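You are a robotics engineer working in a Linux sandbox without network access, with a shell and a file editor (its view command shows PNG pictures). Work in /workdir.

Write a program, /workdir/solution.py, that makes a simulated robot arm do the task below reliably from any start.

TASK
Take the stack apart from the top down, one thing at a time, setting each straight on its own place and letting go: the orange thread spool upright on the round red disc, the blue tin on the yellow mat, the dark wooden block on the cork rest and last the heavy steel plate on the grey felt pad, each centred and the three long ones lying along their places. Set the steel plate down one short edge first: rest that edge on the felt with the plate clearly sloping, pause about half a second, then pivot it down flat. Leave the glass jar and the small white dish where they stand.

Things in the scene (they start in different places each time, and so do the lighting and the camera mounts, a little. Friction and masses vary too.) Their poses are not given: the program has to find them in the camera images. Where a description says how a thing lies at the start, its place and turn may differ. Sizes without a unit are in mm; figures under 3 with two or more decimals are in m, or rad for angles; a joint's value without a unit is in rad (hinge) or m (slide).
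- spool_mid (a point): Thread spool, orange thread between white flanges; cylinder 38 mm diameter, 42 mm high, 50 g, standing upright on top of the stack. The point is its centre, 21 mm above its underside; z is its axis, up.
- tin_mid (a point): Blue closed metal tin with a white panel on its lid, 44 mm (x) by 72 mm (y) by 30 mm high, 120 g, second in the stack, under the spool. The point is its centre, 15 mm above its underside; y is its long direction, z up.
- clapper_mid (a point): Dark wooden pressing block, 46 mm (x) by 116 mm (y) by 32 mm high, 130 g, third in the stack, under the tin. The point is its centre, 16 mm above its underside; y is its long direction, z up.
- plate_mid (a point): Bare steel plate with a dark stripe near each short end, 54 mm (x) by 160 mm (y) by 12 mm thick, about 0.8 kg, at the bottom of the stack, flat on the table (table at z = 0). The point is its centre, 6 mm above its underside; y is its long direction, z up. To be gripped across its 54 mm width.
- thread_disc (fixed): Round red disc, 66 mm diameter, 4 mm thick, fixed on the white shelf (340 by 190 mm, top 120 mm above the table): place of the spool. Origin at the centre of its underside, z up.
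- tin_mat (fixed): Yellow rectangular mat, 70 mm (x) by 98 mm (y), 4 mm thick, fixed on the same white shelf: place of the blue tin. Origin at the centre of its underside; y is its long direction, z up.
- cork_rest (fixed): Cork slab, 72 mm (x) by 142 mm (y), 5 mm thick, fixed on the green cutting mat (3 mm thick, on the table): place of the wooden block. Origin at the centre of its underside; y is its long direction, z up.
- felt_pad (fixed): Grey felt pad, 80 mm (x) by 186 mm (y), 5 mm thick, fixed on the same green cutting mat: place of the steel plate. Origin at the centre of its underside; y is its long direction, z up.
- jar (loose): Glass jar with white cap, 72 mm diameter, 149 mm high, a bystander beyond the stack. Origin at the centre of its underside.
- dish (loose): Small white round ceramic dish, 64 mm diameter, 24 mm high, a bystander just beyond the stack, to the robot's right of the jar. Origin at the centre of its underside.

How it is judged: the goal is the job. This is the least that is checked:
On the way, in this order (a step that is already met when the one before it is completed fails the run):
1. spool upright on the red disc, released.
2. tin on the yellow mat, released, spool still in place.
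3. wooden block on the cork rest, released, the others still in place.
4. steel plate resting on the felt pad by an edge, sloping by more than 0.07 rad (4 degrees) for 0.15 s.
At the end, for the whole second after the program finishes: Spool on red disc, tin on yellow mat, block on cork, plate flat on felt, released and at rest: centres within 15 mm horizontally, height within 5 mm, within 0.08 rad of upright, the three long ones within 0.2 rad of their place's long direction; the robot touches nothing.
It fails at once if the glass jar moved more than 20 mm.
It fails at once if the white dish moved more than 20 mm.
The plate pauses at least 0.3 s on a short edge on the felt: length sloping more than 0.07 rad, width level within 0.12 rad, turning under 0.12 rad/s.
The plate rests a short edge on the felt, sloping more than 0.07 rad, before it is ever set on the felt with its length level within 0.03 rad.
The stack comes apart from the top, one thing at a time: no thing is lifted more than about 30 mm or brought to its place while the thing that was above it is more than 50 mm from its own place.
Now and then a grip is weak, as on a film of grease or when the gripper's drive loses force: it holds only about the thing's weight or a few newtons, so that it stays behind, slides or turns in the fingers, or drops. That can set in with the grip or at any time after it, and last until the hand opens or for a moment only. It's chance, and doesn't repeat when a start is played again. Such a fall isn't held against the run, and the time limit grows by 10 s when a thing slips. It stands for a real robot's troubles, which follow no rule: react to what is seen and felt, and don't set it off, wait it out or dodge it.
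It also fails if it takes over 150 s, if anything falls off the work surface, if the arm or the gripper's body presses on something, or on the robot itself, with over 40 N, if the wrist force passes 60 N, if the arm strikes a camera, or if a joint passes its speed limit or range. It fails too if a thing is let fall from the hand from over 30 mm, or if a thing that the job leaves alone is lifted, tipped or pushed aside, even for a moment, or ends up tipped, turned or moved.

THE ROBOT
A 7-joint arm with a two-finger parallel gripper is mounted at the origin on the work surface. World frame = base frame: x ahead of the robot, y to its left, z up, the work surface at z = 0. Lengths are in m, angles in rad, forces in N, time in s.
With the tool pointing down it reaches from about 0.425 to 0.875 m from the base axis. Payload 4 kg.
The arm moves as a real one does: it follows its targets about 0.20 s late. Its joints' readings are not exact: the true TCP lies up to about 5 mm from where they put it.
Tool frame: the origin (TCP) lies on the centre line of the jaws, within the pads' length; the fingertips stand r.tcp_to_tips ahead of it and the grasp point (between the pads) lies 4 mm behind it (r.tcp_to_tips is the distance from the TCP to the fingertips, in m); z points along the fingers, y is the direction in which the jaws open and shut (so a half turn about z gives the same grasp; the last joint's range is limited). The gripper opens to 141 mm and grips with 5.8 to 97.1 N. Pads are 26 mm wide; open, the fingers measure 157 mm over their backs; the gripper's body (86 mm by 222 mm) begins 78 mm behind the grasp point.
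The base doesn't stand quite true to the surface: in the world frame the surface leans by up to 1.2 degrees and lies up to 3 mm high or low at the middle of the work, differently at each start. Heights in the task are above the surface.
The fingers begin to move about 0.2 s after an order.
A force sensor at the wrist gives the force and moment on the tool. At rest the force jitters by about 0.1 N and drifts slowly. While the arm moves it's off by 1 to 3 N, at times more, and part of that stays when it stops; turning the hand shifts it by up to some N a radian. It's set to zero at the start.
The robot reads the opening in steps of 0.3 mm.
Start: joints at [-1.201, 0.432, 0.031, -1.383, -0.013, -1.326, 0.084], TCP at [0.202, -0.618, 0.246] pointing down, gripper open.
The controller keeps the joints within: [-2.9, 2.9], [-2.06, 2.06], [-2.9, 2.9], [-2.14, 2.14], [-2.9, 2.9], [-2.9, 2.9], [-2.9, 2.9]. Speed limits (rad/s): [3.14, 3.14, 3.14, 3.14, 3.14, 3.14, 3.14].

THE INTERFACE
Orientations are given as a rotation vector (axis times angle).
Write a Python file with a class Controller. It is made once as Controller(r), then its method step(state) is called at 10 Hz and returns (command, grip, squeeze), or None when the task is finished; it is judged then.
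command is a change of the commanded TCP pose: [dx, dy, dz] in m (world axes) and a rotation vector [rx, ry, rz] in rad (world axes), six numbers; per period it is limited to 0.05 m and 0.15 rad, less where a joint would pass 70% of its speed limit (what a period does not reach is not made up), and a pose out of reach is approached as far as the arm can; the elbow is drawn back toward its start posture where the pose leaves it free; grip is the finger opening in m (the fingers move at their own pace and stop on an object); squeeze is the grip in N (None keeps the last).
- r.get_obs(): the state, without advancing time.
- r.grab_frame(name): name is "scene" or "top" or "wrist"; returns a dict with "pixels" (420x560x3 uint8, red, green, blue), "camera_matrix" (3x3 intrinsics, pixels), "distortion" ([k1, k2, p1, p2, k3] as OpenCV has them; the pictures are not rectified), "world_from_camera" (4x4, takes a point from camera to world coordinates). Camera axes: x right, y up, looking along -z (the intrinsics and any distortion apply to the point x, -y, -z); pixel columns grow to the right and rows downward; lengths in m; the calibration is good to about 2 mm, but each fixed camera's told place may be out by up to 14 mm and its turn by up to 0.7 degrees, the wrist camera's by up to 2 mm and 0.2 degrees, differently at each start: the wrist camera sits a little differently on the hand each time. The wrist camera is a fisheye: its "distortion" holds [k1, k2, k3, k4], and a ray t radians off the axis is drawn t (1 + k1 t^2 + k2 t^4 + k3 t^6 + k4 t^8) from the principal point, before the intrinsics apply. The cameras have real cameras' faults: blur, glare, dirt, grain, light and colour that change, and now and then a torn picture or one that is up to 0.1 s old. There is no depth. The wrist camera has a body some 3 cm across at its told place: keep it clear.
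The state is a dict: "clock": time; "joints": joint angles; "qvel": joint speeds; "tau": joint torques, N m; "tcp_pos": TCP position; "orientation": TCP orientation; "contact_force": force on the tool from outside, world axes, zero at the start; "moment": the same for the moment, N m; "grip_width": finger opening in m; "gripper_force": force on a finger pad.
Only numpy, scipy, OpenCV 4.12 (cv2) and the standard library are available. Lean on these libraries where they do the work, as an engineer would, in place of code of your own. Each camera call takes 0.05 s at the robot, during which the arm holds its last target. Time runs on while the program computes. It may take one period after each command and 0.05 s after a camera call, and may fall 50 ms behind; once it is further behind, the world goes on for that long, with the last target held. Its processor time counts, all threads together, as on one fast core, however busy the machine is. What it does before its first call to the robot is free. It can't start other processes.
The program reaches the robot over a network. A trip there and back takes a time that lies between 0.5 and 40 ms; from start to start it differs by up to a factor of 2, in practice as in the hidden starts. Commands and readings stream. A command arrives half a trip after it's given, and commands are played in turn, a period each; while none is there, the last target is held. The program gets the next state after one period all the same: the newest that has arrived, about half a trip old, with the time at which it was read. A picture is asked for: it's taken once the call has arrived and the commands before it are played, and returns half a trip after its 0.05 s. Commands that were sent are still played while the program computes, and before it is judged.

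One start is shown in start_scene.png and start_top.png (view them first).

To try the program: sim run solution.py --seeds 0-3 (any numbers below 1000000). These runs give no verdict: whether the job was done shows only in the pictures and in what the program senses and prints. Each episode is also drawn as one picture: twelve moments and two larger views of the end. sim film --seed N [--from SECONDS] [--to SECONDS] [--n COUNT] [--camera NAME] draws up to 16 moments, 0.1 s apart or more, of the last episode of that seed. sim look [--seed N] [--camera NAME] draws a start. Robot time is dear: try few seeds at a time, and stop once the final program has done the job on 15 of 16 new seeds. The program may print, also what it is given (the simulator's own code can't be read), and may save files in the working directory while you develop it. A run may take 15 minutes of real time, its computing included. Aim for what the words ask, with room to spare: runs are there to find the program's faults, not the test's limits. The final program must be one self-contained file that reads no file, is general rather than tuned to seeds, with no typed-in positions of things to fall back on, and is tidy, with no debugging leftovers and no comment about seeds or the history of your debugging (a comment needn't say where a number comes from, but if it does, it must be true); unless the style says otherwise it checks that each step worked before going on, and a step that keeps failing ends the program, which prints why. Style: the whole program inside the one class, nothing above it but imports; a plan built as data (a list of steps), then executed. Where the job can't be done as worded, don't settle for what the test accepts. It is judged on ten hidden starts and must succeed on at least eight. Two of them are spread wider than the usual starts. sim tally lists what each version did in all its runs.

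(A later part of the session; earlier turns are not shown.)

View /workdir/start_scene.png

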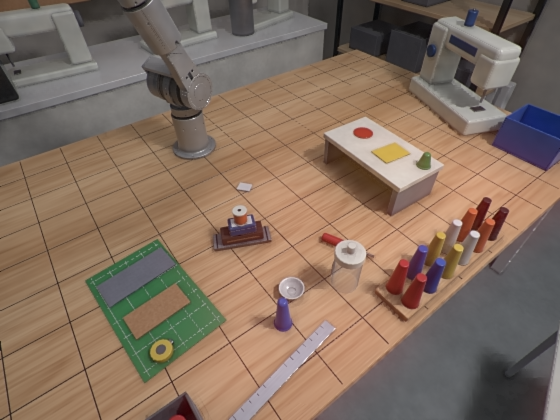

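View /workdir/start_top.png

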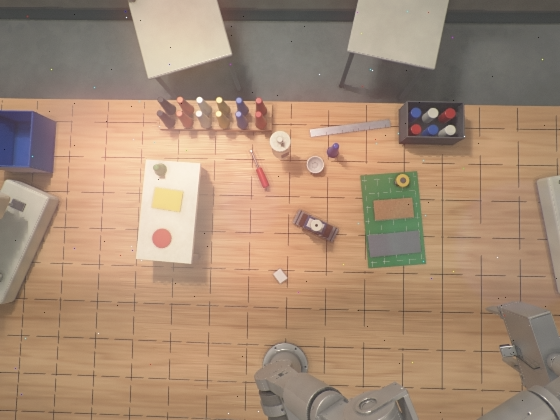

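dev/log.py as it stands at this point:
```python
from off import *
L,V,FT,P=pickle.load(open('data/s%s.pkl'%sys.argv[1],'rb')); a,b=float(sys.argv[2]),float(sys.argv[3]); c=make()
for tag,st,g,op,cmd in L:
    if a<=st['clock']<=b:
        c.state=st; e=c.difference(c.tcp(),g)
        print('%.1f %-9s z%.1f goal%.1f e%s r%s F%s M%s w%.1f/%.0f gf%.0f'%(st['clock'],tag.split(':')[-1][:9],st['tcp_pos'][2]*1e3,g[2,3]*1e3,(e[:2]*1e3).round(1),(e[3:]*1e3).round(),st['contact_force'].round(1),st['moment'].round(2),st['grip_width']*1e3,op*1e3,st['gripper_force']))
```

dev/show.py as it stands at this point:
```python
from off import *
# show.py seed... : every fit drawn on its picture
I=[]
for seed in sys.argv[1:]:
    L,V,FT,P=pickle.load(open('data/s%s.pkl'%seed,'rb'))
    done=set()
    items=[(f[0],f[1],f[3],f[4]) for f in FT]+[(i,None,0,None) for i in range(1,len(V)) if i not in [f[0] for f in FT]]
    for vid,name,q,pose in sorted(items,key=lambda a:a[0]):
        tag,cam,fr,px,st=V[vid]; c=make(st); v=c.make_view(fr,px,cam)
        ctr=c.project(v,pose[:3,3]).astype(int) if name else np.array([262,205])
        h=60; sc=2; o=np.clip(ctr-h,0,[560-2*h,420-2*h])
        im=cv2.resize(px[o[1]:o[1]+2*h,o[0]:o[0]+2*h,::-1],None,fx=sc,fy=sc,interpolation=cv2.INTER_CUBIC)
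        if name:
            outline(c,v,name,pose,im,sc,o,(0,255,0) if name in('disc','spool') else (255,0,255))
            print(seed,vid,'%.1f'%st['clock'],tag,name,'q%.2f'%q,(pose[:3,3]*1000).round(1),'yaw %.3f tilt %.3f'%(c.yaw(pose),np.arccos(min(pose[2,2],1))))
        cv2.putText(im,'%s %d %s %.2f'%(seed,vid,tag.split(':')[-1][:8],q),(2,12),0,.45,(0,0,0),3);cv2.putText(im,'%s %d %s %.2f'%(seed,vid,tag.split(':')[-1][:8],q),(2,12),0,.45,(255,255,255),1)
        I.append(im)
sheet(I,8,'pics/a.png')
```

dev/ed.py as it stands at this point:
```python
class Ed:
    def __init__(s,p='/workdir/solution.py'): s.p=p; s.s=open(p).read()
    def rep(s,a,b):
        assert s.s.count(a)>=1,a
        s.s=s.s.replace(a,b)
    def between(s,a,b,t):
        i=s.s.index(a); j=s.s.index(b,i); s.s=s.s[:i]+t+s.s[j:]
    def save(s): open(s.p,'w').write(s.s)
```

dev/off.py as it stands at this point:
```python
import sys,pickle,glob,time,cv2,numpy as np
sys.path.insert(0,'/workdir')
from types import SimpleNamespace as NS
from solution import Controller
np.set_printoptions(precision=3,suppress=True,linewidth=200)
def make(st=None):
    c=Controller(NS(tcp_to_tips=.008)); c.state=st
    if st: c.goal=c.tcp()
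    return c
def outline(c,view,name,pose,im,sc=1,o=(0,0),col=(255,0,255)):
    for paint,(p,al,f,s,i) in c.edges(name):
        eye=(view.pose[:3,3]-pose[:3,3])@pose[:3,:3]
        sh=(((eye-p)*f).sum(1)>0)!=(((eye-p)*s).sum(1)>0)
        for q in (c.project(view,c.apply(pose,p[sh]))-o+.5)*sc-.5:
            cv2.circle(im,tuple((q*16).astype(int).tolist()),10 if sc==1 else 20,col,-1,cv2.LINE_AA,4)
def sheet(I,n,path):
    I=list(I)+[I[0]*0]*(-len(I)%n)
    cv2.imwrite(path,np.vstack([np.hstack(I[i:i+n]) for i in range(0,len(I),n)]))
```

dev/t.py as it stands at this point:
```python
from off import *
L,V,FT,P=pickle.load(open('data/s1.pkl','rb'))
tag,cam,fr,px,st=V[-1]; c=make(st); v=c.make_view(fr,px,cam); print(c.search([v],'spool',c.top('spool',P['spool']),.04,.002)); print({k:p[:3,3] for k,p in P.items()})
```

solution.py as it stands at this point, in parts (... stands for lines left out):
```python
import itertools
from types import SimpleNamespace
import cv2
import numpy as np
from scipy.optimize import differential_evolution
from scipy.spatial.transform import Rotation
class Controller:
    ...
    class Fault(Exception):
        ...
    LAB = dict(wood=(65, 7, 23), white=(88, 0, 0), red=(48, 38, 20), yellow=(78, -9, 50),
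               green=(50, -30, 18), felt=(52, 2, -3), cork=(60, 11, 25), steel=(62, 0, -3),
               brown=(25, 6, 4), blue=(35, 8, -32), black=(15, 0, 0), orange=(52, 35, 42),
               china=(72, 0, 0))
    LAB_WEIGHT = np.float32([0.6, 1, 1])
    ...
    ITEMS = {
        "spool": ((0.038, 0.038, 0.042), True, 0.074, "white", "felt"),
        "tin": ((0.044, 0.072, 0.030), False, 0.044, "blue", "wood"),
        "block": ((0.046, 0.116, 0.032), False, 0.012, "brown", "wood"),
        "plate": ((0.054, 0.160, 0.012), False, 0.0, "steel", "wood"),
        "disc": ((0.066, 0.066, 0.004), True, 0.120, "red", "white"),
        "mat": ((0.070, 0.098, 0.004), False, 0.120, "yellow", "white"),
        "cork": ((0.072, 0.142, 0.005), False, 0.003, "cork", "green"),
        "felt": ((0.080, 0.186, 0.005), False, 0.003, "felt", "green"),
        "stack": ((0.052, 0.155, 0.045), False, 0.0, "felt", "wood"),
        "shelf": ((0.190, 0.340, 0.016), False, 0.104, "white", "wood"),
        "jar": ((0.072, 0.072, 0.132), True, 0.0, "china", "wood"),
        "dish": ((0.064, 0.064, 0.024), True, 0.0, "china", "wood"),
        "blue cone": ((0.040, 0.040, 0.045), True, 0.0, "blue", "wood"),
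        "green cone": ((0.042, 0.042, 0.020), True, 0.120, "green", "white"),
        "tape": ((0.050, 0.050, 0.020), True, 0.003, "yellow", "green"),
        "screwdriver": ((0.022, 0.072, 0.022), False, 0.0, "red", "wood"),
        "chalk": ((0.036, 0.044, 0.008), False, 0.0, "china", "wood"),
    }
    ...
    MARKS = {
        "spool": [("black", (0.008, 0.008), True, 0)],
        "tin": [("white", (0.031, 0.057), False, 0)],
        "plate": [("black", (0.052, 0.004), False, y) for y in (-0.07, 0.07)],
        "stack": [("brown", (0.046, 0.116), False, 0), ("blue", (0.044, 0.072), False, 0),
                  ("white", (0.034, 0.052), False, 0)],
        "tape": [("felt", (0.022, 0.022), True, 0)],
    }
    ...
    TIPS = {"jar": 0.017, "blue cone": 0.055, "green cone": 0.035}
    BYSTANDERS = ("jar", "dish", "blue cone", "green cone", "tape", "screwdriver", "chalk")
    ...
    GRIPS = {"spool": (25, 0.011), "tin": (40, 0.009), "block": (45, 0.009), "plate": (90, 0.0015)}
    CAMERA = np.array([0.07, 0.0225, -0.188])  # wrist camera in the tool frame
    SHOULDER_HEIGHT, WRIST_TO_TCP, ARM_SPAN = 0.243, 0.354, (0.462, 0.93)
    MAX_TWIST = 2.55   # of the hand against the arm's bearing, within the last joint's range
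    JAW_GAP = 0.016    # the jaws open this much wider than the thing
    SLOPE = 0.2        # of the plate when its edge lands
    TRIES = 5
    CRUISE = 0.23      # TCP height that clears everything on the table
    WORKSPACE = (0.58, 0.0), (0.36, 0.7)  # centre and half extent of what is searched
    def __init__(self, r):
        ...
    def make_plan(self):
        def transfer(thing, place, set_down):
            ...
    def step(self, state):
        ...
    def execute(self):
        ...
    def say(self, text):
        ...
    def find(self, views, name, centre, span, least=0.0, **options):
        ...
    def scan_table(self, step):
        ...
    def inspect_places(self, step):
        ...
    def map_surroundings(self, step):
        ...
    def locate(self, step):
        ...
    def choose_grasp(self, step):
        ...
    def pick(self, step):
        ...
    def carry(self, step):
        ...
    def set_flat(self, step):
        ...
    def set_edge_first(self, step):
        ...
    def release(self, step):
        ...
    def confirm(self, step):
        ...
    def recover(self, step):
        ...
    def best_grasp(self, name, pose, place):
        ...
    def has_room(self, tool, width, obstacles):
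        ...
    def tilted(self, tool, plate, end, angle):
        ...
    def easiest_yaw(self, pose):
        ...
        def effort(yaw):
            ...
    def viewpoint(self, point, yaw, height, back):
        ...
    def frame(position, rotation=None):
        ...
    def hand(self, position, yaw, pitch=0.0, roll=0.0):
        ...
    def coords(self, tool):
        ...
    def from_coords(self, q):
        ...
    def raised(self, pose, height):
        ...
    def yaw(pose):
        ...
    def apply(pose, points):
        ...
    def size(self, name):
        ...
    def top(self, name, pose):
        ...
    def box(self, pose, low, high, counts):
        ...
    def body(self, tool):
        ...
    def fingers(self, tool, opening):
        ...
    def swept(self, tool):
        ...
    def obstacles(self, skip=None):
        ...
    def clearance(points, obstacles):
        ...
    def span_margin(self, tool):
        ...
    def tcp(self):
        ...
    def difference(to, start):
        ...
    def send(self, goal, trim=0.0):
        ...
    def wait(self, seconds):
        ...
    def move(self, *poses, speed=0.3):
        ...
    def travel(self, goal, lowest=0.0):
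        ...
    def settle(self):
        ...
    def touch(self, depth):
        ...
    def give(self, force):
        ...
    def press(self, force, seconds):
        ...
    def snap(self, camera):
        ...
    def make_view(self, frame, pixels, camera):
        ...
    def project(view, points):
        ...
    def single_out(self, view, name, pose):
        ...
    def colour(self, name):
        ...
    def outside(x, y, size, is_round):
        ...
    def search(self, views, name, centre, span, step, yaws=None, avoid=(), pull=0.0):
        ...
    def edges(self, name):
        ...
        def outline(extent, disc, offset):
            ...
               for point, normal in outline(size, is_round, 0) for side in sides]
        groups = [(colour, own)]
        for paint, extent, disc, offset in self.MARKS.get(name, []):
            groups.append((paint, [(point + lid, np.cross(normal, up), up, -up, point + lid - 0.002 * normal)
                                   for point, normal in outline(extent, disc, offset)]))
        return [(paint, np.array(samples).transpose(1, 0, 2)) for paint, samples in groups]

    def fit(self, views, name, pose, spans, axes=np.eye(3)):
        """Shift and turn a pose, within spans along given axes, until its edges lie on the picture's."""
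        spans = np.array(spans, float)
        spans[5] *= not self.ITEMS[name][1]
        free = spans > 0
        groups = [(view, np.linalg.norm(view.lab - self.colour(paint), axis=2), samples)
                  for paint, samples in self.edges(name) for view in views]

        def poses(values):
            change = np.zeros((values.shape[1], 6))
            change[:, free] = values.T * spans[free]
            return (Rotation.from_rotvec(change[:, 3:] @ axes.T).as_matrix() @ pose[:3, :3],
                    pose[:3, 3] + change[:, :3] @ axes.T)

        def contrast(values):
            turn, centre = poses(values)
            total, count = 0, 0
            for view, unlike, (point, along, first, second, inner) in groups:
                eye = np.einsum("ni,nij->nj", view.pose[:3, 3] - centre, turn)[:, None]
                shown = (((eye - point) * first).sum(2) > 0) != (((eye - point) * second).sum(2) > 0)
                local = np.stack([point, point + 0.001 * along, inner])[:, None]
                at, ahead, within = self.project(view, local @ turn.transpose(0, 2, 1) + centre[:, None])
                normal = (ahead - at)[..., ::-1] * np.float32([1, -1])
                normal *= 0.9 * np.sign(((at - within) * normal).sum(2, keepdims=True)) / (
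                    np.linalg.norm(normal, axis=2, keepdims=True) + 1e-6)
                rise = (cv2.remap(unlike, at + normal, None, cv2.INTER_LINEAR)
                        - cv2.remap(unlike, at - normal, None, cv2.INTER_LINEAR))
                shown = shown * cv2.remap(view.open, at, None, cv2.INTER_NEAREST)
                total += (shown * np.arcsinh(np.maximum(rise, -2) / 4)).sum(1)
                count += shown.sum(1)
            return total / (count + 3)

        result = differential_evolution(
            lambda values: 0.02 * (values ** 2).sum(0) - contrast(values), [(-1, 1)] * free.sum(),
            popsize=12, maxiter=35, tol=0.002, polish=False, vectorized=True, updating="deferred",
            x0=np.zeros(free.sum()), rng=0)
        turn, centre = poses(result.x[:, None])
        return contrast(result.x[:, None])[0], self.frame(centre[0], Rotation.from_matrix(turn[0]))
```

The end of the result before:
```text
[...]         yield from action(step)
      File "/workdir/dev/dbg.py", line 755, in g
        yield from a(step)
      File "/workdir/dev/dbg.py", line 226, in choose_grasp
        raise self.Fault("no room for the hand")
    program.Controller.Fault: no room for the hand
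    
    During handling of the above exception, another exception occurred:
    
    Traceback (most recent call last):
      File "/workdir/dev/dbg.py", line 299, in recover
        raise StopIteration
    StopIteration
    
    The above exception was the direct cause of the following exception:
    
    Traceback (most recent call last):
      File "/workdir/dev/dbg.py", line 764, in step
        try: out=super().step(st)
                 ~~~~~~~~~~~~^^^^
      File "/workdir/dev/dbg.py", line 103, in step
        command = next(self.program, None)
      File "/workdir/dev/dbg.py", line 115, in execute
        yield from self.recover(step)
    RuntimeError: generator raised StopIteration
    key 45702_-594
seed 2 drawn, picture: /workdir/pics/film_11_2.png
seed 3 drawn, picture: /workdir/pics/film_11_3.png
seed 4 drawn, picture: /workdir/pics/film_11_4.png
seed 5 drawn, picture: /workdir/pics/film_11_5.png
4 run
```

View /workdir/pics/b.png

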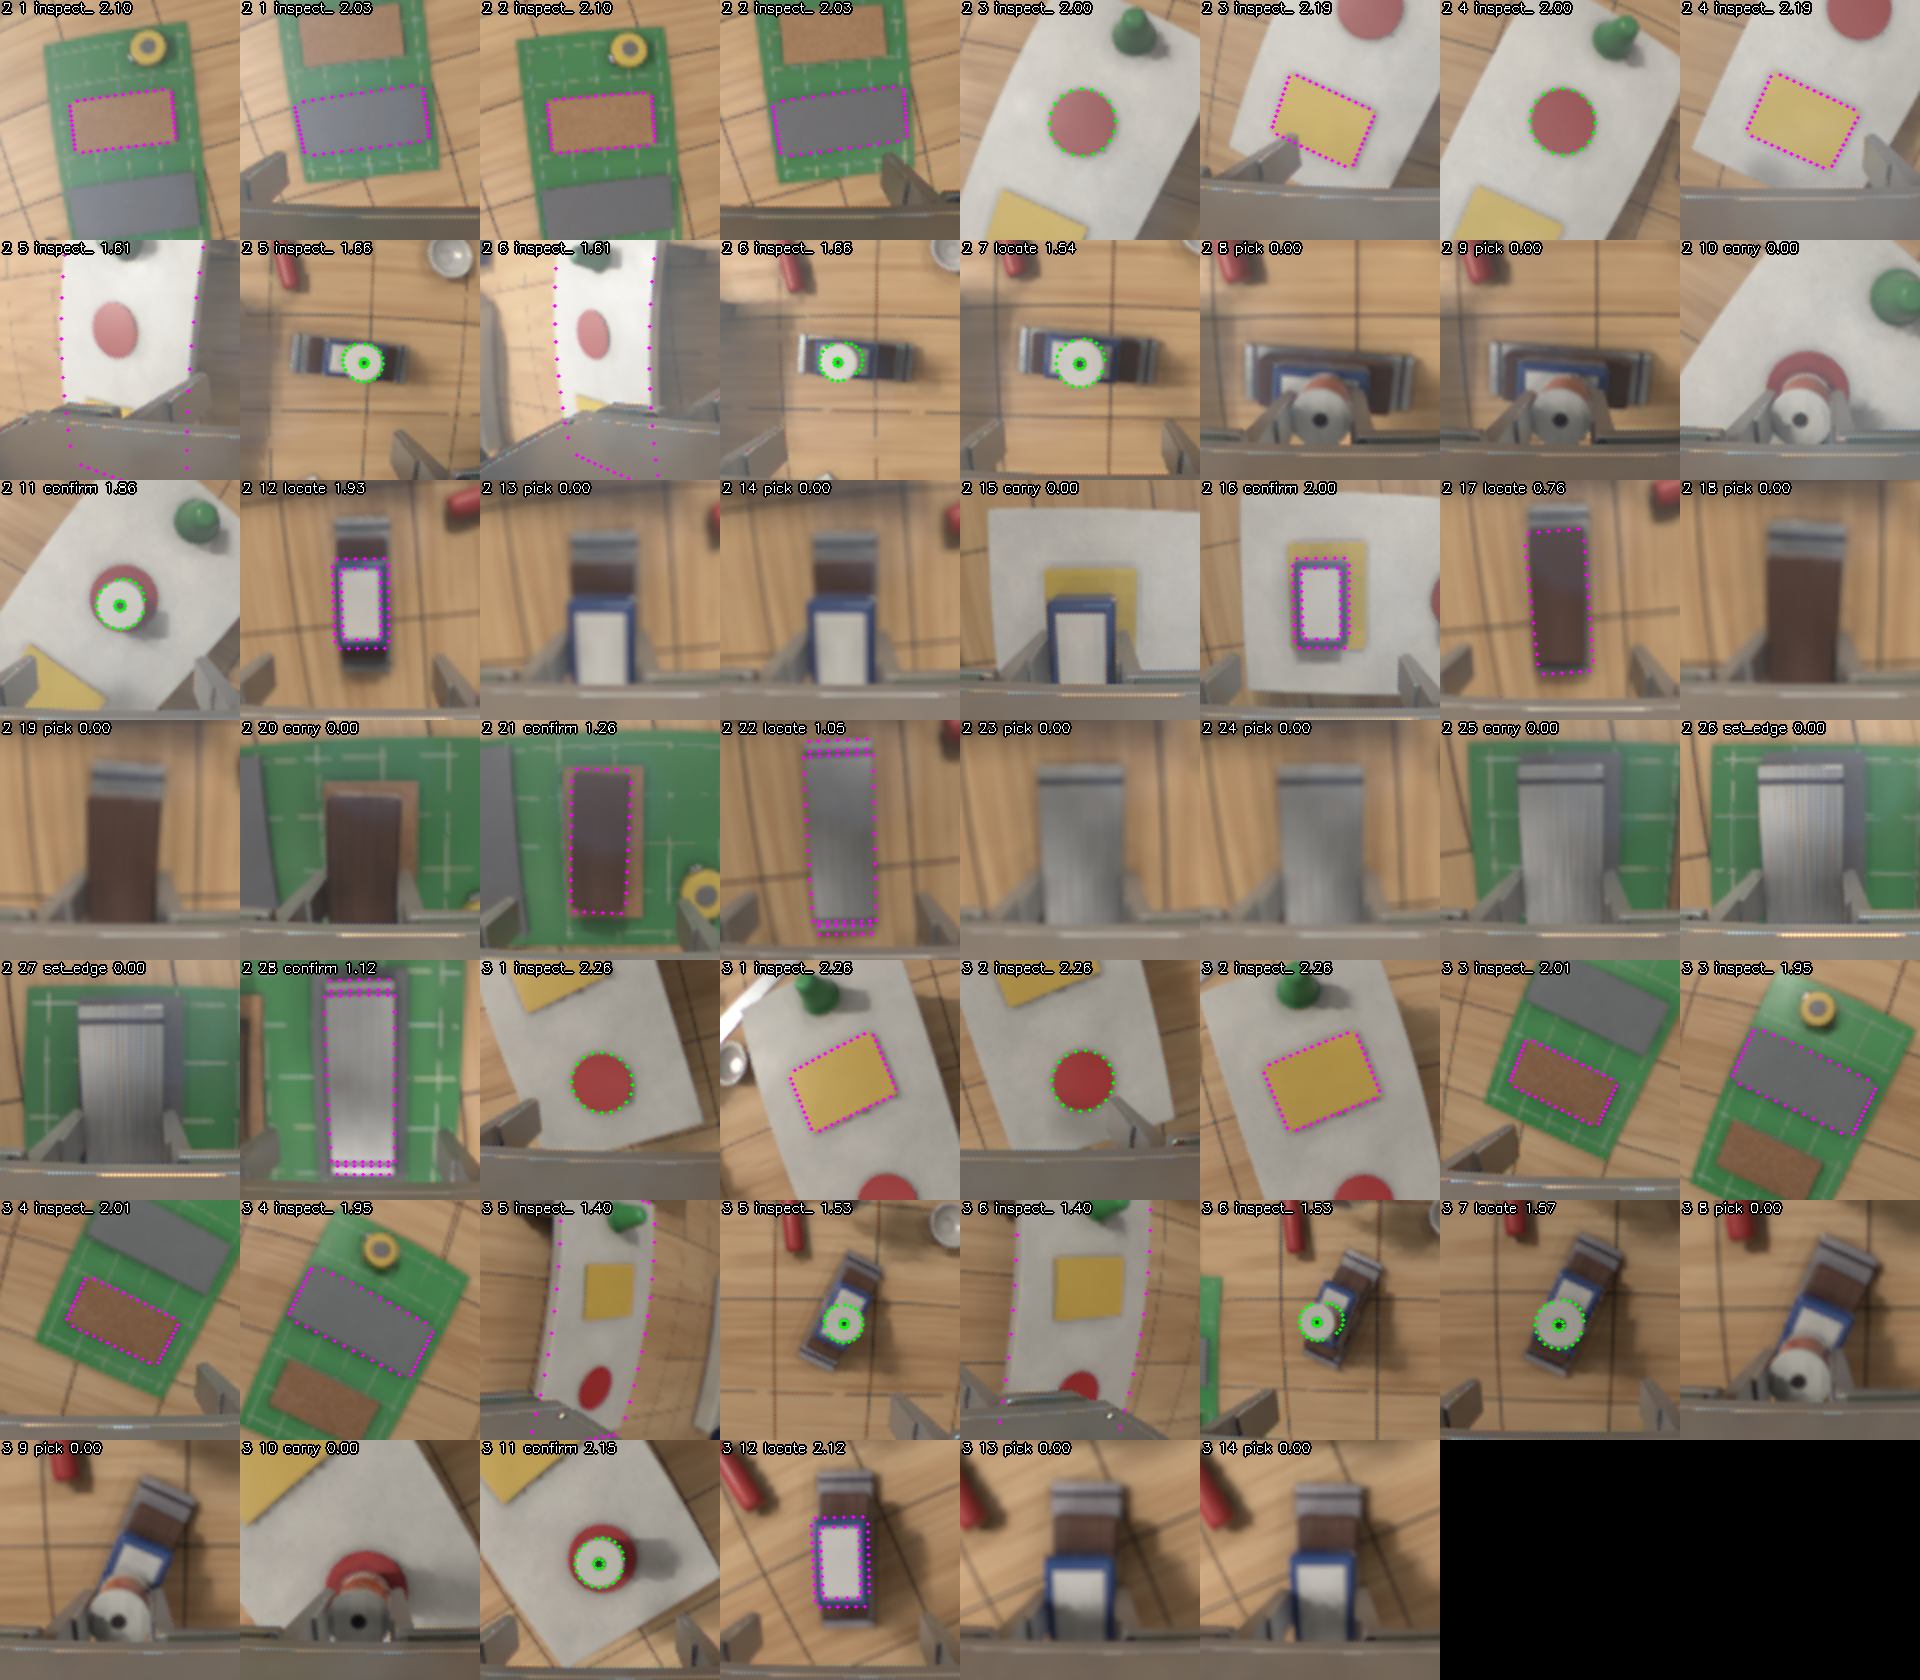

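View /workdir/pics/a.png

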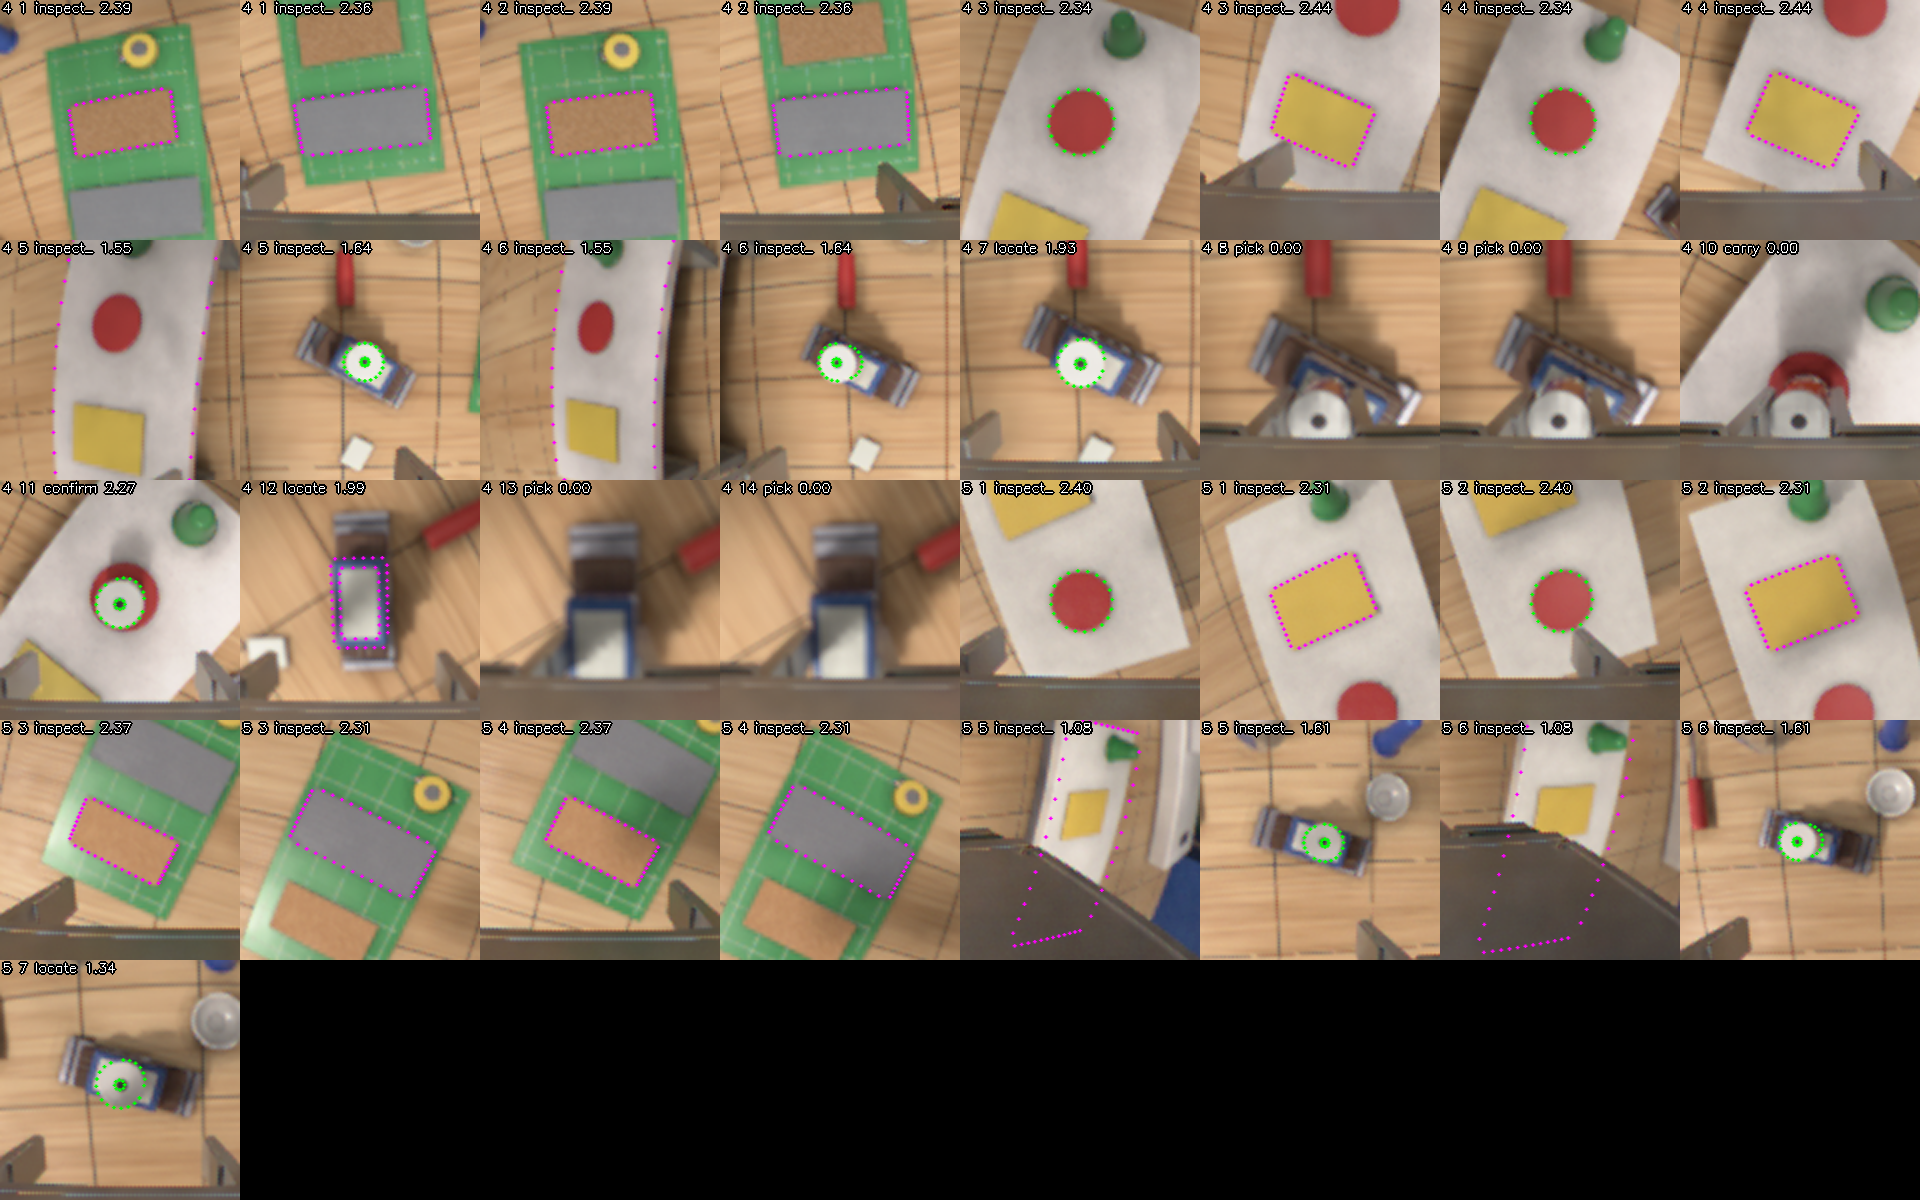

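```bash
cd /workdir; python3 dev/log.py 3 33.3 36 | cut -c1-150;  python3 dev/log.py 4 33 36| cut -c1-150; python3 dev/log.py 2 60.5 66 | cut -c1-150; python3 dev/show.py 2 3 4 5 | grep -v inspect_places.*shelf | awk '!s[$1 $5 $6 $7 $8 $9 $10]++'
```

```bash
cd /workdir; sim film --seed 3 --from 33.5 --to 36.5 --n 8 --camera wrist; sim film --seed 4 --from 33.5 --to 36.4 --n 8 --camera wrist
```

```text
33.4 pick      z56.5 goal56.6 e[-0.3  0. ] r[-0. -0.  0.] F[ 0.4 -0.5 -1. ] M[-0.02 -0.12  0.  ] w44.0/0 gf40
33.5 pick      z56.4 goal56.6 e[-0.3  0. ] r[-0. -0.  0.] F[-0.   0.2  1.5] M[ 0.07 -0.12  0.01] w44.0/0 gf40
33.5 pick      z56.4 goal56.6 e[-0.5  0. ] r[-0.  0.  0.] F[0.1 0.1 1.3] M[ 0.06 -0.12  0.01] w44.0/0 gf9
33.6 pick      z56.1 goal56.6 e[-0.8  0.1] r[-0.  1.  0.] F[-0.2  0.6  0.3] M[ 0.05 -0.08  0.01] w44.0/0 gf4
33.8 pick      z55.9 goal59.1 e[-1.  0.] r[-0.  1.  0.] F[-0.2  0.4  0.2] M[ 0.06 -0.09  0.01] w44.0/0 gf4
34.1 pick      z55.9 goal64.5 e[-0.9 -0.1] r[-0.  1.  0.] F[-0.8  0.1 -0.8] M[0.01 0.02 0.01] w44.0/0 gf4
34.2 pick      z56.4 goal69.7 e[-0.3 -0. ] r[-0.  0.  0.] F[-0.2  0.1 -0.7] M[ 0.02 -0.02 -0.  ] w44.0/0 gf4
34.3 pick      z57.5 goal71.6 e[-0.6 -0. ] r[-1.  3.  0.] F[-0.   0.2 -1.5] M[ 0.04 -0.07  0.  ] w44.0/0 gf4
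34.4 pick      z61.4 goal71.6 e[-0.9 -0.1] r[-1.  4.  0.] F[-1.3 -0.3 -1.1] M[0.   0.   0.01] w44.0/0 gf4
34.5 pick      z66.1 goal71.6 e[-0.4 -0.2] r[-1.  2. -0.] F[-0.8  0.3 -0.8] M[-0.01 -0.01  0.  ] w44.0/0 gf4
34.6 pick      z69.0 goal71.6 e[-0.1 -0.1] r[-0.  1. -0.] F[-0.7  0.1 -0.7] M[-0.01  0.   -0.01] w44.0/0 gf4
34.7 carry     z70.3 goal76.0 e[-0.1 -0. ] r[-0.  0. -0.] F[-0.7 -0.1 -0.9] M[-0.01  0.01 -0.01] w44.0/0 gf4
35.1 carry     z71.5 goal87.6 e[-0.1  0. ] r[-0. -0.  0.] F[-0.8  0.1 -0.9] M[-0.03 -0.02  0.  ] w44.0/0 gf4
35.2 carry     z73.0 goal103.6 e[-0.3  0.1] r[-0.  0. -0.] F[-1.1  0.  -1.8] M[ 0.03 -0.04  0.  ] w44.0/0 gf4
35.3 carry     z78.6 goal103.6 e[-0.3  0.2] r[0. 1. 1.] F[-1.   0.7  0.3] M[-0.02 -0.    0.01] w37.4/0 gf0
35.4 carry     z88.9 goal103.6 e[0.  0.1] r[-0. -0.  1.] F[-0.7  0.8  0.4] M[ 0.01  0.01 -0.  ] w9.6/0 gf0
33.0 pick      z61.6 goal61.8 e[ 0.1 -0.6] r[ 0. -0. -2.] F[ 5.4  1.2 -0.3] M[ 0.06 -0.13  0.07] w53.3/0 gf0
33.1 pick      z61.6 goal61.8 e[ 0.2 -0.5] r[ 0. -1. -1.] F[6.2 1.5 0.2] M[ 0.09 -0.12  0.08] w44.0/0 gf40
33.2 pick      z61.6 goal61.8 e[ 0.1 -0.5] r[ 0. -1. -1.] F[ 5.7  1.1 -0.4] M[ 0.07 -0.17  0.06] w44.0/0 gf40
33.3 pick      z61.6 goal61.8 e[-0.  -0.4] r[ 0. -0. -1.] F[5.5 1.2 0.1] M[ 0.07 -0.13  0.05] w44.0/0 gf5
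33.4 pick      z61.5 goal61.8 e[-0.  -0.4] r[ 0. -0. -1.] F[ 5.8  1.1 -0.1] M[ 0.06 -0.18  0.06] w44.0/0 gf4
33.5 pick      z61.4 goal64.3 e[-0.  -0.4] r[ 0. -0. -1.] F[5.9 1.1 0.1] M[ 0.06 -0.19  0.07] w44.0/0 gf4
33.8 pick      z61.4 goal69.7 e[-0.  -0.4] r[ 0. -0. -1.] F[ 5.7  1.1 -0. ] M[ 0.05 -0.18  0.06] w44.0/0 gf4
33.9 pick      z61.4 goal74.9 e[-0.  -0.4] r[ 0. -0. -1.] F[ 5.7  1.2 -0.3] M[ 0.06 -0.18  0.06] w44.0/0 gf4
34.0 pick      z62.3 goal76.8 e[-1.3 -0.4] r[ 0.  3. -1.] F[ 5.2  1.7 -2. ] M[ 0.06 -0.15  0.06] w44.0/0 gf4
34.1 pick      z66.8 goal76.8 e[-3.2 -0.5] r[ 1.  8. -2.] F[ 4.6  1.4 -1.7] M[ 0.11 -0.05  0.07] w44.0/0 gf4
34.2 pick      z71.3 goal76.8 e[-2.  -0.3] r[ 1.  5. -2.] F[ 4.9  1.1 -0.5] M[ 0.09 -0.08  0.08] w44.0/0 gf4
34.3 pick      z74.0 goal76.8 e[-1.  -0.2] r[ 1.  2. -2.] F[ 5.2  0.6 -1. ] M[ 0.09 -0.09  0.07] w44.0/0 gf4
34.4 carry     z75.4 goal81.2 e[-0.6 -0.2] r[ 1.  1. -2.] F[ 5.   1.  -1.4] M[ 0.1  -0.08  0.06] w44.0/0 gf4
34.8 carry     z76.5 goal92.5 e[-0.1 -0.3] r[ 0.  0. -1.] F[ 5.3  1.5 -1.6] M[ 0.08 -0.1   0.07] w44.0/0 gf4
34.9 carry     z78.4 goal108.1 e[-0.1 -0.4] r[ 0.  0. -1.] F[ 4.8  0.7 -1.7] M[ 0.05 -0.17  0.06] w44.0/0 gf4
35.0 carry     z84.2 goal108.1 e[-0.5 -0.5] r[ 0.  1. -2.] F[ 4.4  1.2 -1.7] M[0.13 0.03 0.06] w36.7/0 gf0
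35.1 carry     z94.4 goal108.1 e[ 0.3 -0.7] r[ 0. -1. -2.] F[5.5 1.  0.4] M[ 0.05 -0.13  0.08] w9.3/0 gf0
60.5 pick      z33.0 goal28.7 e[-0.4 -0.3] r[-1. -0. -0.] F[-3.1  2.1  0.1] M[0.01 0.04 0.02] w69.8/70 gf0
60.6 pick      z33.0 goal21.8 e[ 0.2 -0.1] r[-0. -1. -0.] F[-2.6  1.8  0.1] M[0.02 0.04 0.02] w69.8/70 gf0
60.7 pick      z31.9 goal17.9 e[0.7 0.1] r[ 0. -1. -0.] F[-3.3  2.   0.6] M[0.01 0.05 0.02] w69.8/70 gf0
60.8 pick      z28.9 goal17.9 e[1.8 0.2] r[ 0. -3. -0.] F[-2.4  0.9  0.7] M[-0.    0.04  0.02] w69.8/70 gf0
60.9 pick      z25.1 goal17.9 e[3.4 0.5] r[ 1. -5.  0.] F[-2.8  1.9  0.6] M[0.01 0.03 0.01] w69.8/70 gf0
61.0 pick      z21.8 goal17.9 e[4.  0.6] r[ 1. -7.  0.] F[-3.1  1.6 -0.5] M[0.   0.03 0.02] w69.8/70 gf0
61.1 pick      z20.0 goal17.9 e[2.9 0.4] r[ 1. -5.  0.] F[-2.8  1.6 -0.3] M[0.   0.05 0.03] w69.8/70 gf0
61.2 pick      z19.2 goal16.9 e[2.2 0.3] r[ 1. -4. -0.] F[-2.8  1.8 -0. ] M[-0.01  0.05  0.02] w69.8/70 gf0
61.3 pick      z18.9 goal15.9 e[1.8 0.3] r[ 1. -3.  0.] F[-2.8  1.9 -0.2] M[-0.    0.04  0.02] w69.8/70 gf0
61.4 pick      z18.4 goal14.9 e[1.6 0.2] r[ 0. -3.  0.] F[-3.   1.6  0.1] M[-0.    0.03  0.03] w69.8/70 gf0
61.5 pick      z17.7 goal13.9 e[1.4 0.2] r[ 0. -2.  0.] F[-2.6  1.5  0.1] M[0.   0.04 0.02] w69.8/70 gf0
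61.6 pick      z16.7 goal12.9 e[1.3 0.2] r[ 0. -2. -0.] F[-2.9  1.8 -0. ] M[0.   0.04 0.02] w69.8/70 gf0
61.7 pick      z15.7 goal11.9 e[1.2 0.2] r[ 0. -2.  0.] F[-2.9  1.9  0.2] M[-0.    0.05  0.02] w69.8/70 gf0
61.8 pick      z14.7 goal10.9 e[1.2 0.2] r[ 0. -2.  0.] F[-3.2  2.   0.1] M[-0.    0.04  0.02] w69.8/70 gf0
61.9 pick      z13.7 goal9.9 e[1.1 0.2] r[ 0. -2. -0.] F[-3.   2.1  0.2] M[0.01 0.04 0.02] w69.8/70 gf0
62.0 pick      z12.7 goal8.9 e[1.1 0.2] r[ 0. -2.  0.] F[-3.   1.6 -0.4] M[0.02 0.04 0.01] w69.8/70 gf0
62.1 pick      z11.8 goal7.9 e[1.1 0.2] r[ 0. -2.  0.] F[-3.   1.7 -0. ] M[0.01 0.04 0.02] w69.8/70 gf0
62.2 pick      z10.8 goal6.9 e[1.1 0.2] r[ 0. -2.  0.] F[-2.9  1.7 -0.2] M[0.   0.04 0.03] w69.8/70 gf0
62.3 pick      z9.8 goal5.9 e[1.1 0.2] r[ 0. -2.  0.] F[-3.   1.7 -0.1] M[-0.    0.04  0.01] w69.8/70 gf0
62.4 pick      z8.8 goal4.9 e[1.1 0.2] r[ 0. -2.  0.] F[-3.   1.6 -0. ] M[0.   0.05 0.01] w69.8/70 gf0
62.5 pick      z7.8 goal3.9 e[1.1 0.2] r[ 0. -2. -0.] F[-2.8  1.8 -0. ] M[-0.    0.05  0.01] w69.8/70 gf0
62.6 pick      z6.8 goal2.9 e[1.1 0.2] r[ 0. -2.  0.] F[-3.   1.7  0.6] M[0.01 0.04 0.02] w69.8/70 gf0
62.7 pick      z5.8 goal1.9 e[1.1 0.2] r[ 0. -2.  0.] F[-3.   1.6  0.1] M[0.   0.04 0.02] w69.8/70 gf0
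62.8 pick      z5.4 goal5.4 e[1.1 0.2] r[ 0. -1. -0.] F[-2.2  2.3  8.5] M[ 0.25  0.19 -0.01] w69.8/70 gf4
62.9 pick      z5.3 goal7.4 e[1.1 0.2] r[ 0. -1. -0.] F[-1.8  2.7 13.9] M[ 0.4   0.29 -0.04] w69.8/70 gf7
63.0 pick      z5.3 goal7.7 e[1.  0.2] r[ 0. -1. -0.] F[-1.7  2.8 12.9] M[ 0.38  0.22 -0.03] w69.8/70 gf6
63.1 pick      z5.4 goal8.0 e[1.  0.2] r[-0. -1. -0.] F[-1.7  2.7 12.5] M[ 0.37  0.21 -0.03] w69.8/70 gf6
63.2 pick      z5.4 goal8.3 e[1.  0.2] r[-0. -2. -0.] F[-1.9  2.6 10.4] M[ 0.33  0.19 -0.02] w69.8/70 gf5
63.3 pick      z5.4 goal8.6 e[1.  0.2] r[-0. -1. -0.] F[-1.2  2.4  7.6] M[ 0.27 -0.08 -0.03] w69.8/70 gf4
63.4 pick      z5.5 goal8.9 e[1.  0.2] r[-0. -1. -0.] F[-0.6  2.3  5.4] M[ 0.22 -0.29 -0.03] w69.8/70 gf3
63.5 pick      z5.5 goal9.2 e[1.  0.2] r[-0. -1. -0.] F[0.4 2.1 3. ] M[ 0.16 -0.52 -0.04] w69.8/70 gf1
63.6 pick      z5.7 goal9.5 e[-1.9 -0.2] r[-1.  6. -0.] F[-2.6  1.6 -0.2] M[-0.    0.06  0.02] w69.8/70 gf0
63.7 pick      z6.7 goal8.5 e[-2.4 -0.3] r[-1.  7. -0.] F[-2.6  1.9  0.4] M[-0.    0.03  0.02] w69.8/70 gf0
63.8 pick      z7.9 goal8.5 e[-1.2 -0.2] r[-0.  3. -0.] F[-3.2  1.9 -0. ] M[0.01 0.04 0.02] w69.8/0 gf0
63.9 pick      z8.7 goal8.5 e[-0.3 -0. ] r[-0.  1. -0.] F[-3.   2.  -0.1] M[0.01 0.03 0.02] w69.8/0 gf0
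64.0 pick      z8.9 goal8.5 e[-0.  0.] r[ 0.  1. -0.] F[-2.9  1.8 -0.3] M[-0.    0.04  0.02] w69.8/0 gf0
64.1 pick      z9.0 goal8.5 e[0.2 0.1] r[ 0.  0. -0.] F[-3.1  1.7 -0.1] M[0.   0.04 0.01] w65.2/0 gf0
64.2 pick      z9.1 goal8.5 e[-0.3  0.1] r[0. 2. 1.] F[-3.5  1.4 -5.4] M[-0.09  0.04  0.02] w53.3/0 gf90
64.3 pick      z9.1 goal8.5 e[-0.3  0.1] r[0. 2. 1.] F[-4.   1.9 -0.2] M[0.02 0.3  0.03] w53.3/0 gf90
64.4 pick      z9.1 goal8.5 e[-0.3  0.1] r[0. 1. 1.] F[-4.9  1.9  0.2] M[0.04 0.53 0.04] w53.3/0 gf90
64.5 pick      z9.1 goal8.5 e[-0.1  0.1] r[0. 1. 1.] F[-4.3  1.8  0.1] M[0.01 0.59 0.04] w53.3/0 gf90
64.6 pick      z9.1 goal11.0 e[0.1 0.1] r[0. 0. 1.] F[-4.7  1.9 -0.1] M[0.02 0.6  0.01] w53.3/0 gf90
65.0 pick      z9.2 goal16.4 e[1.  0.2] r[ 1. -2.  1.] F[-3.7  1.4 -4.8] M[-0.05  0.25  0.03] w53.3/0 gf90
65.0 pick      z9.3 goal21.6 e[1.3 0.4] r[ 1. -2.  1.] F[-3.2  1.5 -7.8] M[-0.    0.07  0.02] w53.3/0 gf90
65.2 pick      z10.9 goal23.5 e[1.4 0.6] r[ 1. -2.  1.] F[-3.5  1.8 -8.8] M[0.03 0.04 0.01] w53.3/0 gf90
65.2 pick      z15.3 goal23.5 e[1.2 0.5] r[ 1. -2.  0.] F[-3.6  1.6 -8.3] M[0.02 0.06 0.02] w53.3/0 gf90
65.3 pick      z19.6 goal23.5 e[1.3 0.4] r[ 1. -2. -0.] F[-3.9  1.6 -7.6] M[0.02 0.05 0.02] w53.3/0 gf90
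65.5 pick      z22.2 goal23.5 e[1.4 0.4] r[ 1. -2. -0.] F[-2.9  1.2 -7.8] M[0.03 0.03 0.01] w53.3/0 gf90
65.5 carry     z23.3 goal27.7 e[1.2 0.4] r[ 1. -2. -0.] F[-3.5  1.9 -8. ] M[0.02 0.06 0.01] w53.3/0 gf90
65.9 carry     z24.1 goal37.6 e[1.  0.3] r[ 1. -2. -0.] F[-2.8  1.7 -8.1] M[0.02 0.05 0.02] w53.3/0 gf90
66.0 carry     z25.3 goal49.4 e[0.8 0.3] r[ 1. -1. -0.] F[-2.2  1.8 -9.2] M[0.02 0.04 0.02] w53.3/0 gf90
2 1 3.2 survey:inspect_places cork q2.10 [ 539.7 -331.     0.9] yaw 2.944 tilt 0.000
2 1 3.2 survey:inspect_places felt q2.03 [ 420.9 -308.4   -0.4] yaw 2.986 tilt 0.000
2 3 7.6 survey:inspect_places disc q2.00 [523.3 317.7 117.5] yaw 0.000 tilt 0.000
2 3 7.6 survey:inspect_places mat q2.19 [396.1 335.6 120.1] yaw 3.006 tilt 0.000
2 5 11.3 survey:inspect_places spool q1.66 [549.6  22.   95.4] yaw 0.000 tilt 0.000
2 7 15.0 spool to disc:locate spool q1.54 [549.7  22.2  95.4] yaw 0.000 tilt 0.000
2 11 27.8 spool to disc:confirm spool q1.86 [523.6 316.4 149. ] yaw 0.524 tilt 0.002
2 12 30.5 tin to mat:locate tin q1.93 [553.3  26.2  59.4] yaw 3.053 tilt 0.000
2 16 41.5 tin to mat:confirm tin q2.00 [396.9 333.8 143.4] yaw 3.004 tilt 0.002
2 17 43.8 block to cork:locate block q0.76 [553.3  21.   28.4] yaw 3.127 tilt 0.000
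2 21 56.3 block to cork:confirm block q1.26 [ 544.  -326.9   19.1] yaw 2.910 tilt 0.004
2 22 58.6 plate to felt:locate plate q1.05 [551.1  23.9   6.4] yaw 3.064 tilt 0.000
2 28 81.1 plate to felt:confirm plate q1.12 [ 420.1 -305.3    6.4] yaw 2.988 tilt 0.001
3 1 3.3 survey:inspect_places disc q2.26 [ 467.4 -301.4  110.3] yaw 0.000 tilt 0.000
3 1 3.3 survey:inspect_places mat q2.26 [ 600.4 -292.1  115.3] yaw 0.126 tilt 0.000
3 3 7.5 survey:inspect_places cork q2.01 [404.5 370.9   5.5] yaw 2.995 tilt 0.000
3 3 7.5 survey:inspect_places felt q1.95 [526.3 356.8   3. ] yaw 2.994 tilt 0.000
3 5 11.5 survey:inspect_places spool q1.53 [582.1  50.1  90.6] yaw 0.000 tilt 0.000
3 7 15.2 spool to disc:locate spool q1.57 [581.5  50.7  90.6] yaw 0.000 tilt 0.000
3 11 28.0 spool to disc:confirm spool q2.15 [ 467.9 -302.4  136.5] yaw -0.525 tilt 0.000
3 12 30.2 tin to mat:locate tin q2.12 [588.   48.2  54.6] yaw 1.165 tilt 0.000
4 1 3.3 survey:inspect_places cork q2.39 [ 614.1 -313.     6.2] yaw 3.028 tilt 0.000
4 1 3.3 survey:inspect_places felt q2.36 [ 491.9 -298.4    7.4] yaw 2.996 tilt 0.000
4 3 7.3 survey:inspect_places disc q2.34 [568.7 231.6 116.7] yaw 0.000 tilt 0.000
4 3 7.3 survey:inspect_places mat q2.44 [442.3 255.1 120.4] yaw 2.948 tilt 0.000
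4 5 10.9 survey:inspect_places spool q1.64 [490.5 -18.   95.8] yaw 0.000 tilt 0.000
4 7 14.5 spool to disc:locate spool q1.93 [489.7 -17.7  95.8] yaw 0.000 tilt 0.000
4 11 27.9 spool to disc:confirm spool q2.27 [568.6 230.9 143. ] yaw 0.525 tilt 0.001
4 12 30.0 tin to mat:locate tin q1.99 [486.8 -23.5  59.8] yaw 2.628 tilt 0.000
5 1 3.1 survey:inspect_places disc q2.40 [ 381.7 -442.9  106.9] yaw 0.000 tilt 0.000
5 1 3.1 survey:inspect_places mat q2.31 [ 506.4 -445.6  108.6] yaw -0.018 tilt 0.000
5 3 7.8 survey:inspect_places cork q2.37 [477.9 349.6  10.3] yaw 2.942 tilt 0.000
5 3 7.8 survey:inspect_places felt q2.31 [601.1 325.5   7.6] yaw 2.939 tilt 0.000
5 5 11.9 survey:inspect_places spool q1.61 [640.4 -57.3  91.1] yaw 0.000 tilt 0.000
5 7 15.5 spool to disc:locate spool q1.34 [641.2 -56.5  91.1] yaw 0.000 tilt 0.000
```

```text
picture: /workdir/pics/part_0_3.png
picture: /workdir/pics/part_1_4.png
```

```bash
cd /workdir; python3 - <<'E'
import sys; sys.path.insert(0,'dev')
from ed import Ed
e=Ed()
e.between("    def fit(self",'        result = diff','''    def fit(self, views, name, pose, spans, axes=np.eye(3), swell=0.0):
        """Shift and turn a pose, within spans along given axes, until its edges lie on the pictures'.

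        Returns the mean contrast along the edges and the pose. With `swell`, blur may make the
        outline that many pixels larger or smaller, so that height comes from parallax alone.
        """
        spans = np.r_[spans, swell]
        spans[5] *= not self.ITEMS[name][1]
        free = spans > 0
        groups = [(view, np.linalg.norm(view.lab - self.colour(paint), axis=2), paint == "steel", samples)
                  for paint, samples in self.edges(name) for view in views]

        def poses(values):
            change = np.zeros((values.shape[1], 7))
            change[:, free] = values.T * spans[free]
            return (Rotation.from_rotvec(change[:, 3:6] @ axes.T).as_matrix() @ pose[:3, :3],
                    pose[:3, 3] + change[:, :3] @ axes.T, np.float32(change[:, 6, None, None]))

        def contrast(values):
            turn, centre, margin = poses(values)
            total, count = 0, 0
            for view, unlike, mirror, (point, along, first, second, inner) in groups:
                eye = np.einsum("ni,nij->nj", view.pose[:3, 3] - centre, turn)[:, None]
                shown = (((eye - point) * first).sum(2) > 0) != (((eye - point) * second).sum(2) > 0)
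                local = np.stack([point, point + 0.001 * along, inner])[:, None]
                at, ahead, within = self.project(view, local @ turn.transpose(0, 2, 1) + centre[:, None])
                normal = (ahead - at)[..., ::-1] * np.float32([1, -1])
                normal *= np.sign(((at - within) * normal).sum(2, keepdims=True)) / (
                    np.linalg.norm(normal, axis=2, keepdims=True) + 1e-6)
                beyond, before = (cv2.remap(view.lab if mirror else unlike, at + (margin + side) * normal,
                                            None, cv2.INTER_LINEAR) for side in (0.9, -0.9))
                rise = np.linalg.norm(beyond - before, axis=2) if mirror else beyond - before
                shown = shown * cv2.remap(view.open, at, None, cv2.INTER_NEAREST)
                total += (shown * np.arcsinh(np.maximum(rise, -2) / 4)).sum(1)
                count += shown.sum(1)
            return total / (count + 3)

''')
e.rep("turn, centre = poses(result","turn, centre, _ = poses(result")
e.save()
E
cat > dev/t.py <<'E'
from off import *
for seed in (1,2,3,4,5):
    L,V,FT,P=pickle.load(open('data/s%d.pkl'%seed,'rb'))
    def view(i):
        tag,cam,fr,px,st=V[i]; c=make(st); return c,c.make_view(fr,px,cam)
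    seen=set()
    for vid,name,p0,q,p,a,k in FT:
        if name in('disc','mat','cork','felt','spool') and name not in seen:
            seen.add(name); c,v=view(vid); v2=view(vid+1)[1]
            t=time.time();q2,p2=c.fit([v,v2],name,p0,*a,swell=0.8); print(seed,name,'top %.1f -> %.1f'%(c.top(name,p)[2]*1e3,c.top(name,p2)[2]*1e3),round(time.time()-t,2))
        if name in c.GRIPS and 'locate' in V[vid][0]:
            if name=='block':
                c,v=view(vid); g=P['stack'].copy(); g[2,3]=p[2,3]
                s,p1=c.search([c.single_out(v,name,g)],name,c.top(name,g),.035,.002,yaws=c.yaw(g)+np.linspace(-.3,.3,9))
                q,p=c.fit([v],name,p1,(.005,.005,0,0,0,.07)); print('  block',s,p1[:3,3]*1e3,c.yaw(p1),q,p[:3,3]*1e3,c.yaw(p))
            ins=None
            for i in range(vid+1,len(V)):
                if 'confirm' in V[i][0]: break
                c,v=view(i); T=c.tcp()
                if ins is None: ins=np.linalg.inv(T)@p; ins[1,3]=0
                q2,p2=c.fit([v],name,T@ins,(.006,.002,.012,0,.25,.03),T[:3,:3])
                d=c.difference(np.linalg.inv(T)@p2,ins); print('   ',seed,name,V[i][0].split(':')[1],'q%.2f'%q2,(d[:3]*1e3).round(1),d[3:].round(3))
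E
OMP_NUM_THREADS=1 python3 dev/t.py
```

```text
1 disc top 117.2 -> 119.4 0.04
1 mat top 121.3 -> 121.6 0.06
1 cork top 7.6 -> 5.3 0.05
1 felt top 9.3 -> 6.1 0.05
1 spool top 116.1 -> 114.8 0.05
    1 spool pick q0.88 [ -4.1  -2.  -11.9] [-0.    -0.187  0.   ]
    1 spool pick q0.84 [ -4.3  -2.  -12. ] [-0.    -0.199  0.   ]
    1 spool carry q1.18 [-2.5 -0.4  6.6] [-0.     0.137  0.   ]
    1 tin pick q1.73 [-2.9 -0.8  1.4] [ 0.    -0.2    0.001]
    1 tin pick q1.77 [-2.6 -0.6  0.9] [-0.    -0.196 -0.007]
    1 tin carry q2.21 [-3.  -0.5  5.1] [ 0.    -0.158 -0.015]
  block 0.88213336 [490.    -48.     28.065] 1.0471975511965976 1.3400131 [488.547 -46.718  28.065] 1.0322317279719415
    1 block pick q0.77 [ 1.8  0.4 -2.5] [ 0.    -0.156 -0.015]
    1 block pick q0.91 [ 1.2 -0.4  0.3] [-0.    -0.155 -0.014]
    1 block carry q1.13 [ 2.1  0.3 -1.1] [ 0.    -0.018  0.004]
    1 plate pick q1.12 [ 2.1 -0.6  6.4] [-0.     0.076  0.002]
    1 plate pick q1.17 [ 1.7 -0.6  5.9] [0.    0.022 0.003]
    1 plate carry q1.64 [ 1.  -0.5  3.9] [-0.     0.018 -0.   ]
    1 plate set_edge_first q1.52 [ 0.7 -0.7 -2.2] [ 0.    -0.051 -0.002]
    1 plate set_edge_first q1.34 [ 0.8 -0.7  2.4] [ 0.    -0.028 -0.005]
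2 cork top 3.4 -> 2.6 0.05
2 felt top 2.1 -> -0.6 0.05
2 disc top 119.5 -> 122.6 0.03
2 mat top 122.1 -> 123.0 0.05
2 spool top 116.4 -> 115.8 0.05
    2 spool pick q1.07 [-4.7 -0.7 -6.4] [ 0.    -0.207  0.   ]
    2 spool pick q1.03 [-4.9 -0.9 -7.4] [-0.    -0.195 -0.   ]
    2 spool carry q1.16 [0.7 0.1 1.7] [0.    0.015 0.   ]
    2 tin pick q1.52 [-3.   1.2  0.7] [-0.    -0.121  0.009]
    2 tin pick q1.55 [-1.2  0.4  6.9] [0.    0.042 0.001]
    2 tin carry q2.01 [-4.   0.3  9.4] [-0.    -0.035  0.001]
  block 0.7069593 [551.     16.     28.357] 3.1170597283903607 1.1687356 [553.373  20.974  28.357] 3.074675999406152
    2 block pick q1.11 [1.2 0.7 9.7] [-0.    -0.015  0.01 ]
    2 block pick q1.21 [ 1.3  1.  11.4] [ 0.    -0.041 -0.006]
    2 block carry q1.21 [1.4 1.1 8.6] [-0.    -0.008  0.006]
    2 plate pick q1.18 [1.7 0.7 7.7] [-0.    0.14  0.01]
    2 plate pick q1.17 [ 1.6 -0.   7.5] [-0.     0.141  0.006]
    2 plate carry q1.29 [ 0.2 -0.2  7.3] [0.    0.079 0.009]
    2 plate set_edge_first q1.57 [-2.5 -0.5  3.8] [-0.     0.011  0.003]
    2 plate set_edge_first q1.47 [0.2 0.2 1.6] [ 0.    -0.015  0.002]
3 disc top 112.3 -> 116.2 0.03
3 mat top 117.3 -> 117.5 0.05
3 cork top 8.0 -> 8.1 0.04
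3 felt top 5.5 -> 7.0 0.04
3 spool top 111.6 -> 111.1 0.05
    3 spool pick q1.20 [ -5.5  -2.  -11.8] [-0.    -0.037  0.   ]
    3 spool pick q1.19 [-5.6 -2.  -8.5] [-0.    -0.048  0.   ]
    3 spool carry q1.37 [-0.8  0.2  8.6] [0.    0.118 0.   ]
    3 tin pick q1.76 [-2.   0.1  1. ] [ 0.    -0.141  0.005]
    3 tin pick q1.81 [-1.9  0.5 11.9] [-0.    -0.172 -0.001]
4 cork top 8.7 -> 8.2 0.04
4 felt top 9.9 -> 8.3 0.05
4 disc top 118.7 -> 121.0 0.03
4 mat top 122.4 -> 123.8 0.05
4 spool top 116.8 -> 116.1 0.05
    4 spool pick q0.84 [ 0.  -1.1 -0.5] [-0.     0.201 -0.   ]
    4 spool pick q0.95 [ 0.8 -1.1 -0.4] [-0.     0.187 -0.   ]
    4 spool carry q1.50 [ -6.  -2. -12.] [-0.    -0.025 -0.   ]
    4 tin pick q1.26 [-2.4  0.7  0.9] [ 0.    -0.191 -0.002]
    4 tin pick q1.40 [-0.8  0.8 11.9] [ 0.    -0.118  0.013]
5 disc top 108.9 -> 110.6 0.03
5 mat top 110.6 -> 111.1 0.05
5 cork top 12.8 -> 8.6 0.05
5 felt top 10.1 -> 7.2 0.05
5 spool top 112.1 -> 113.7 0.05
```

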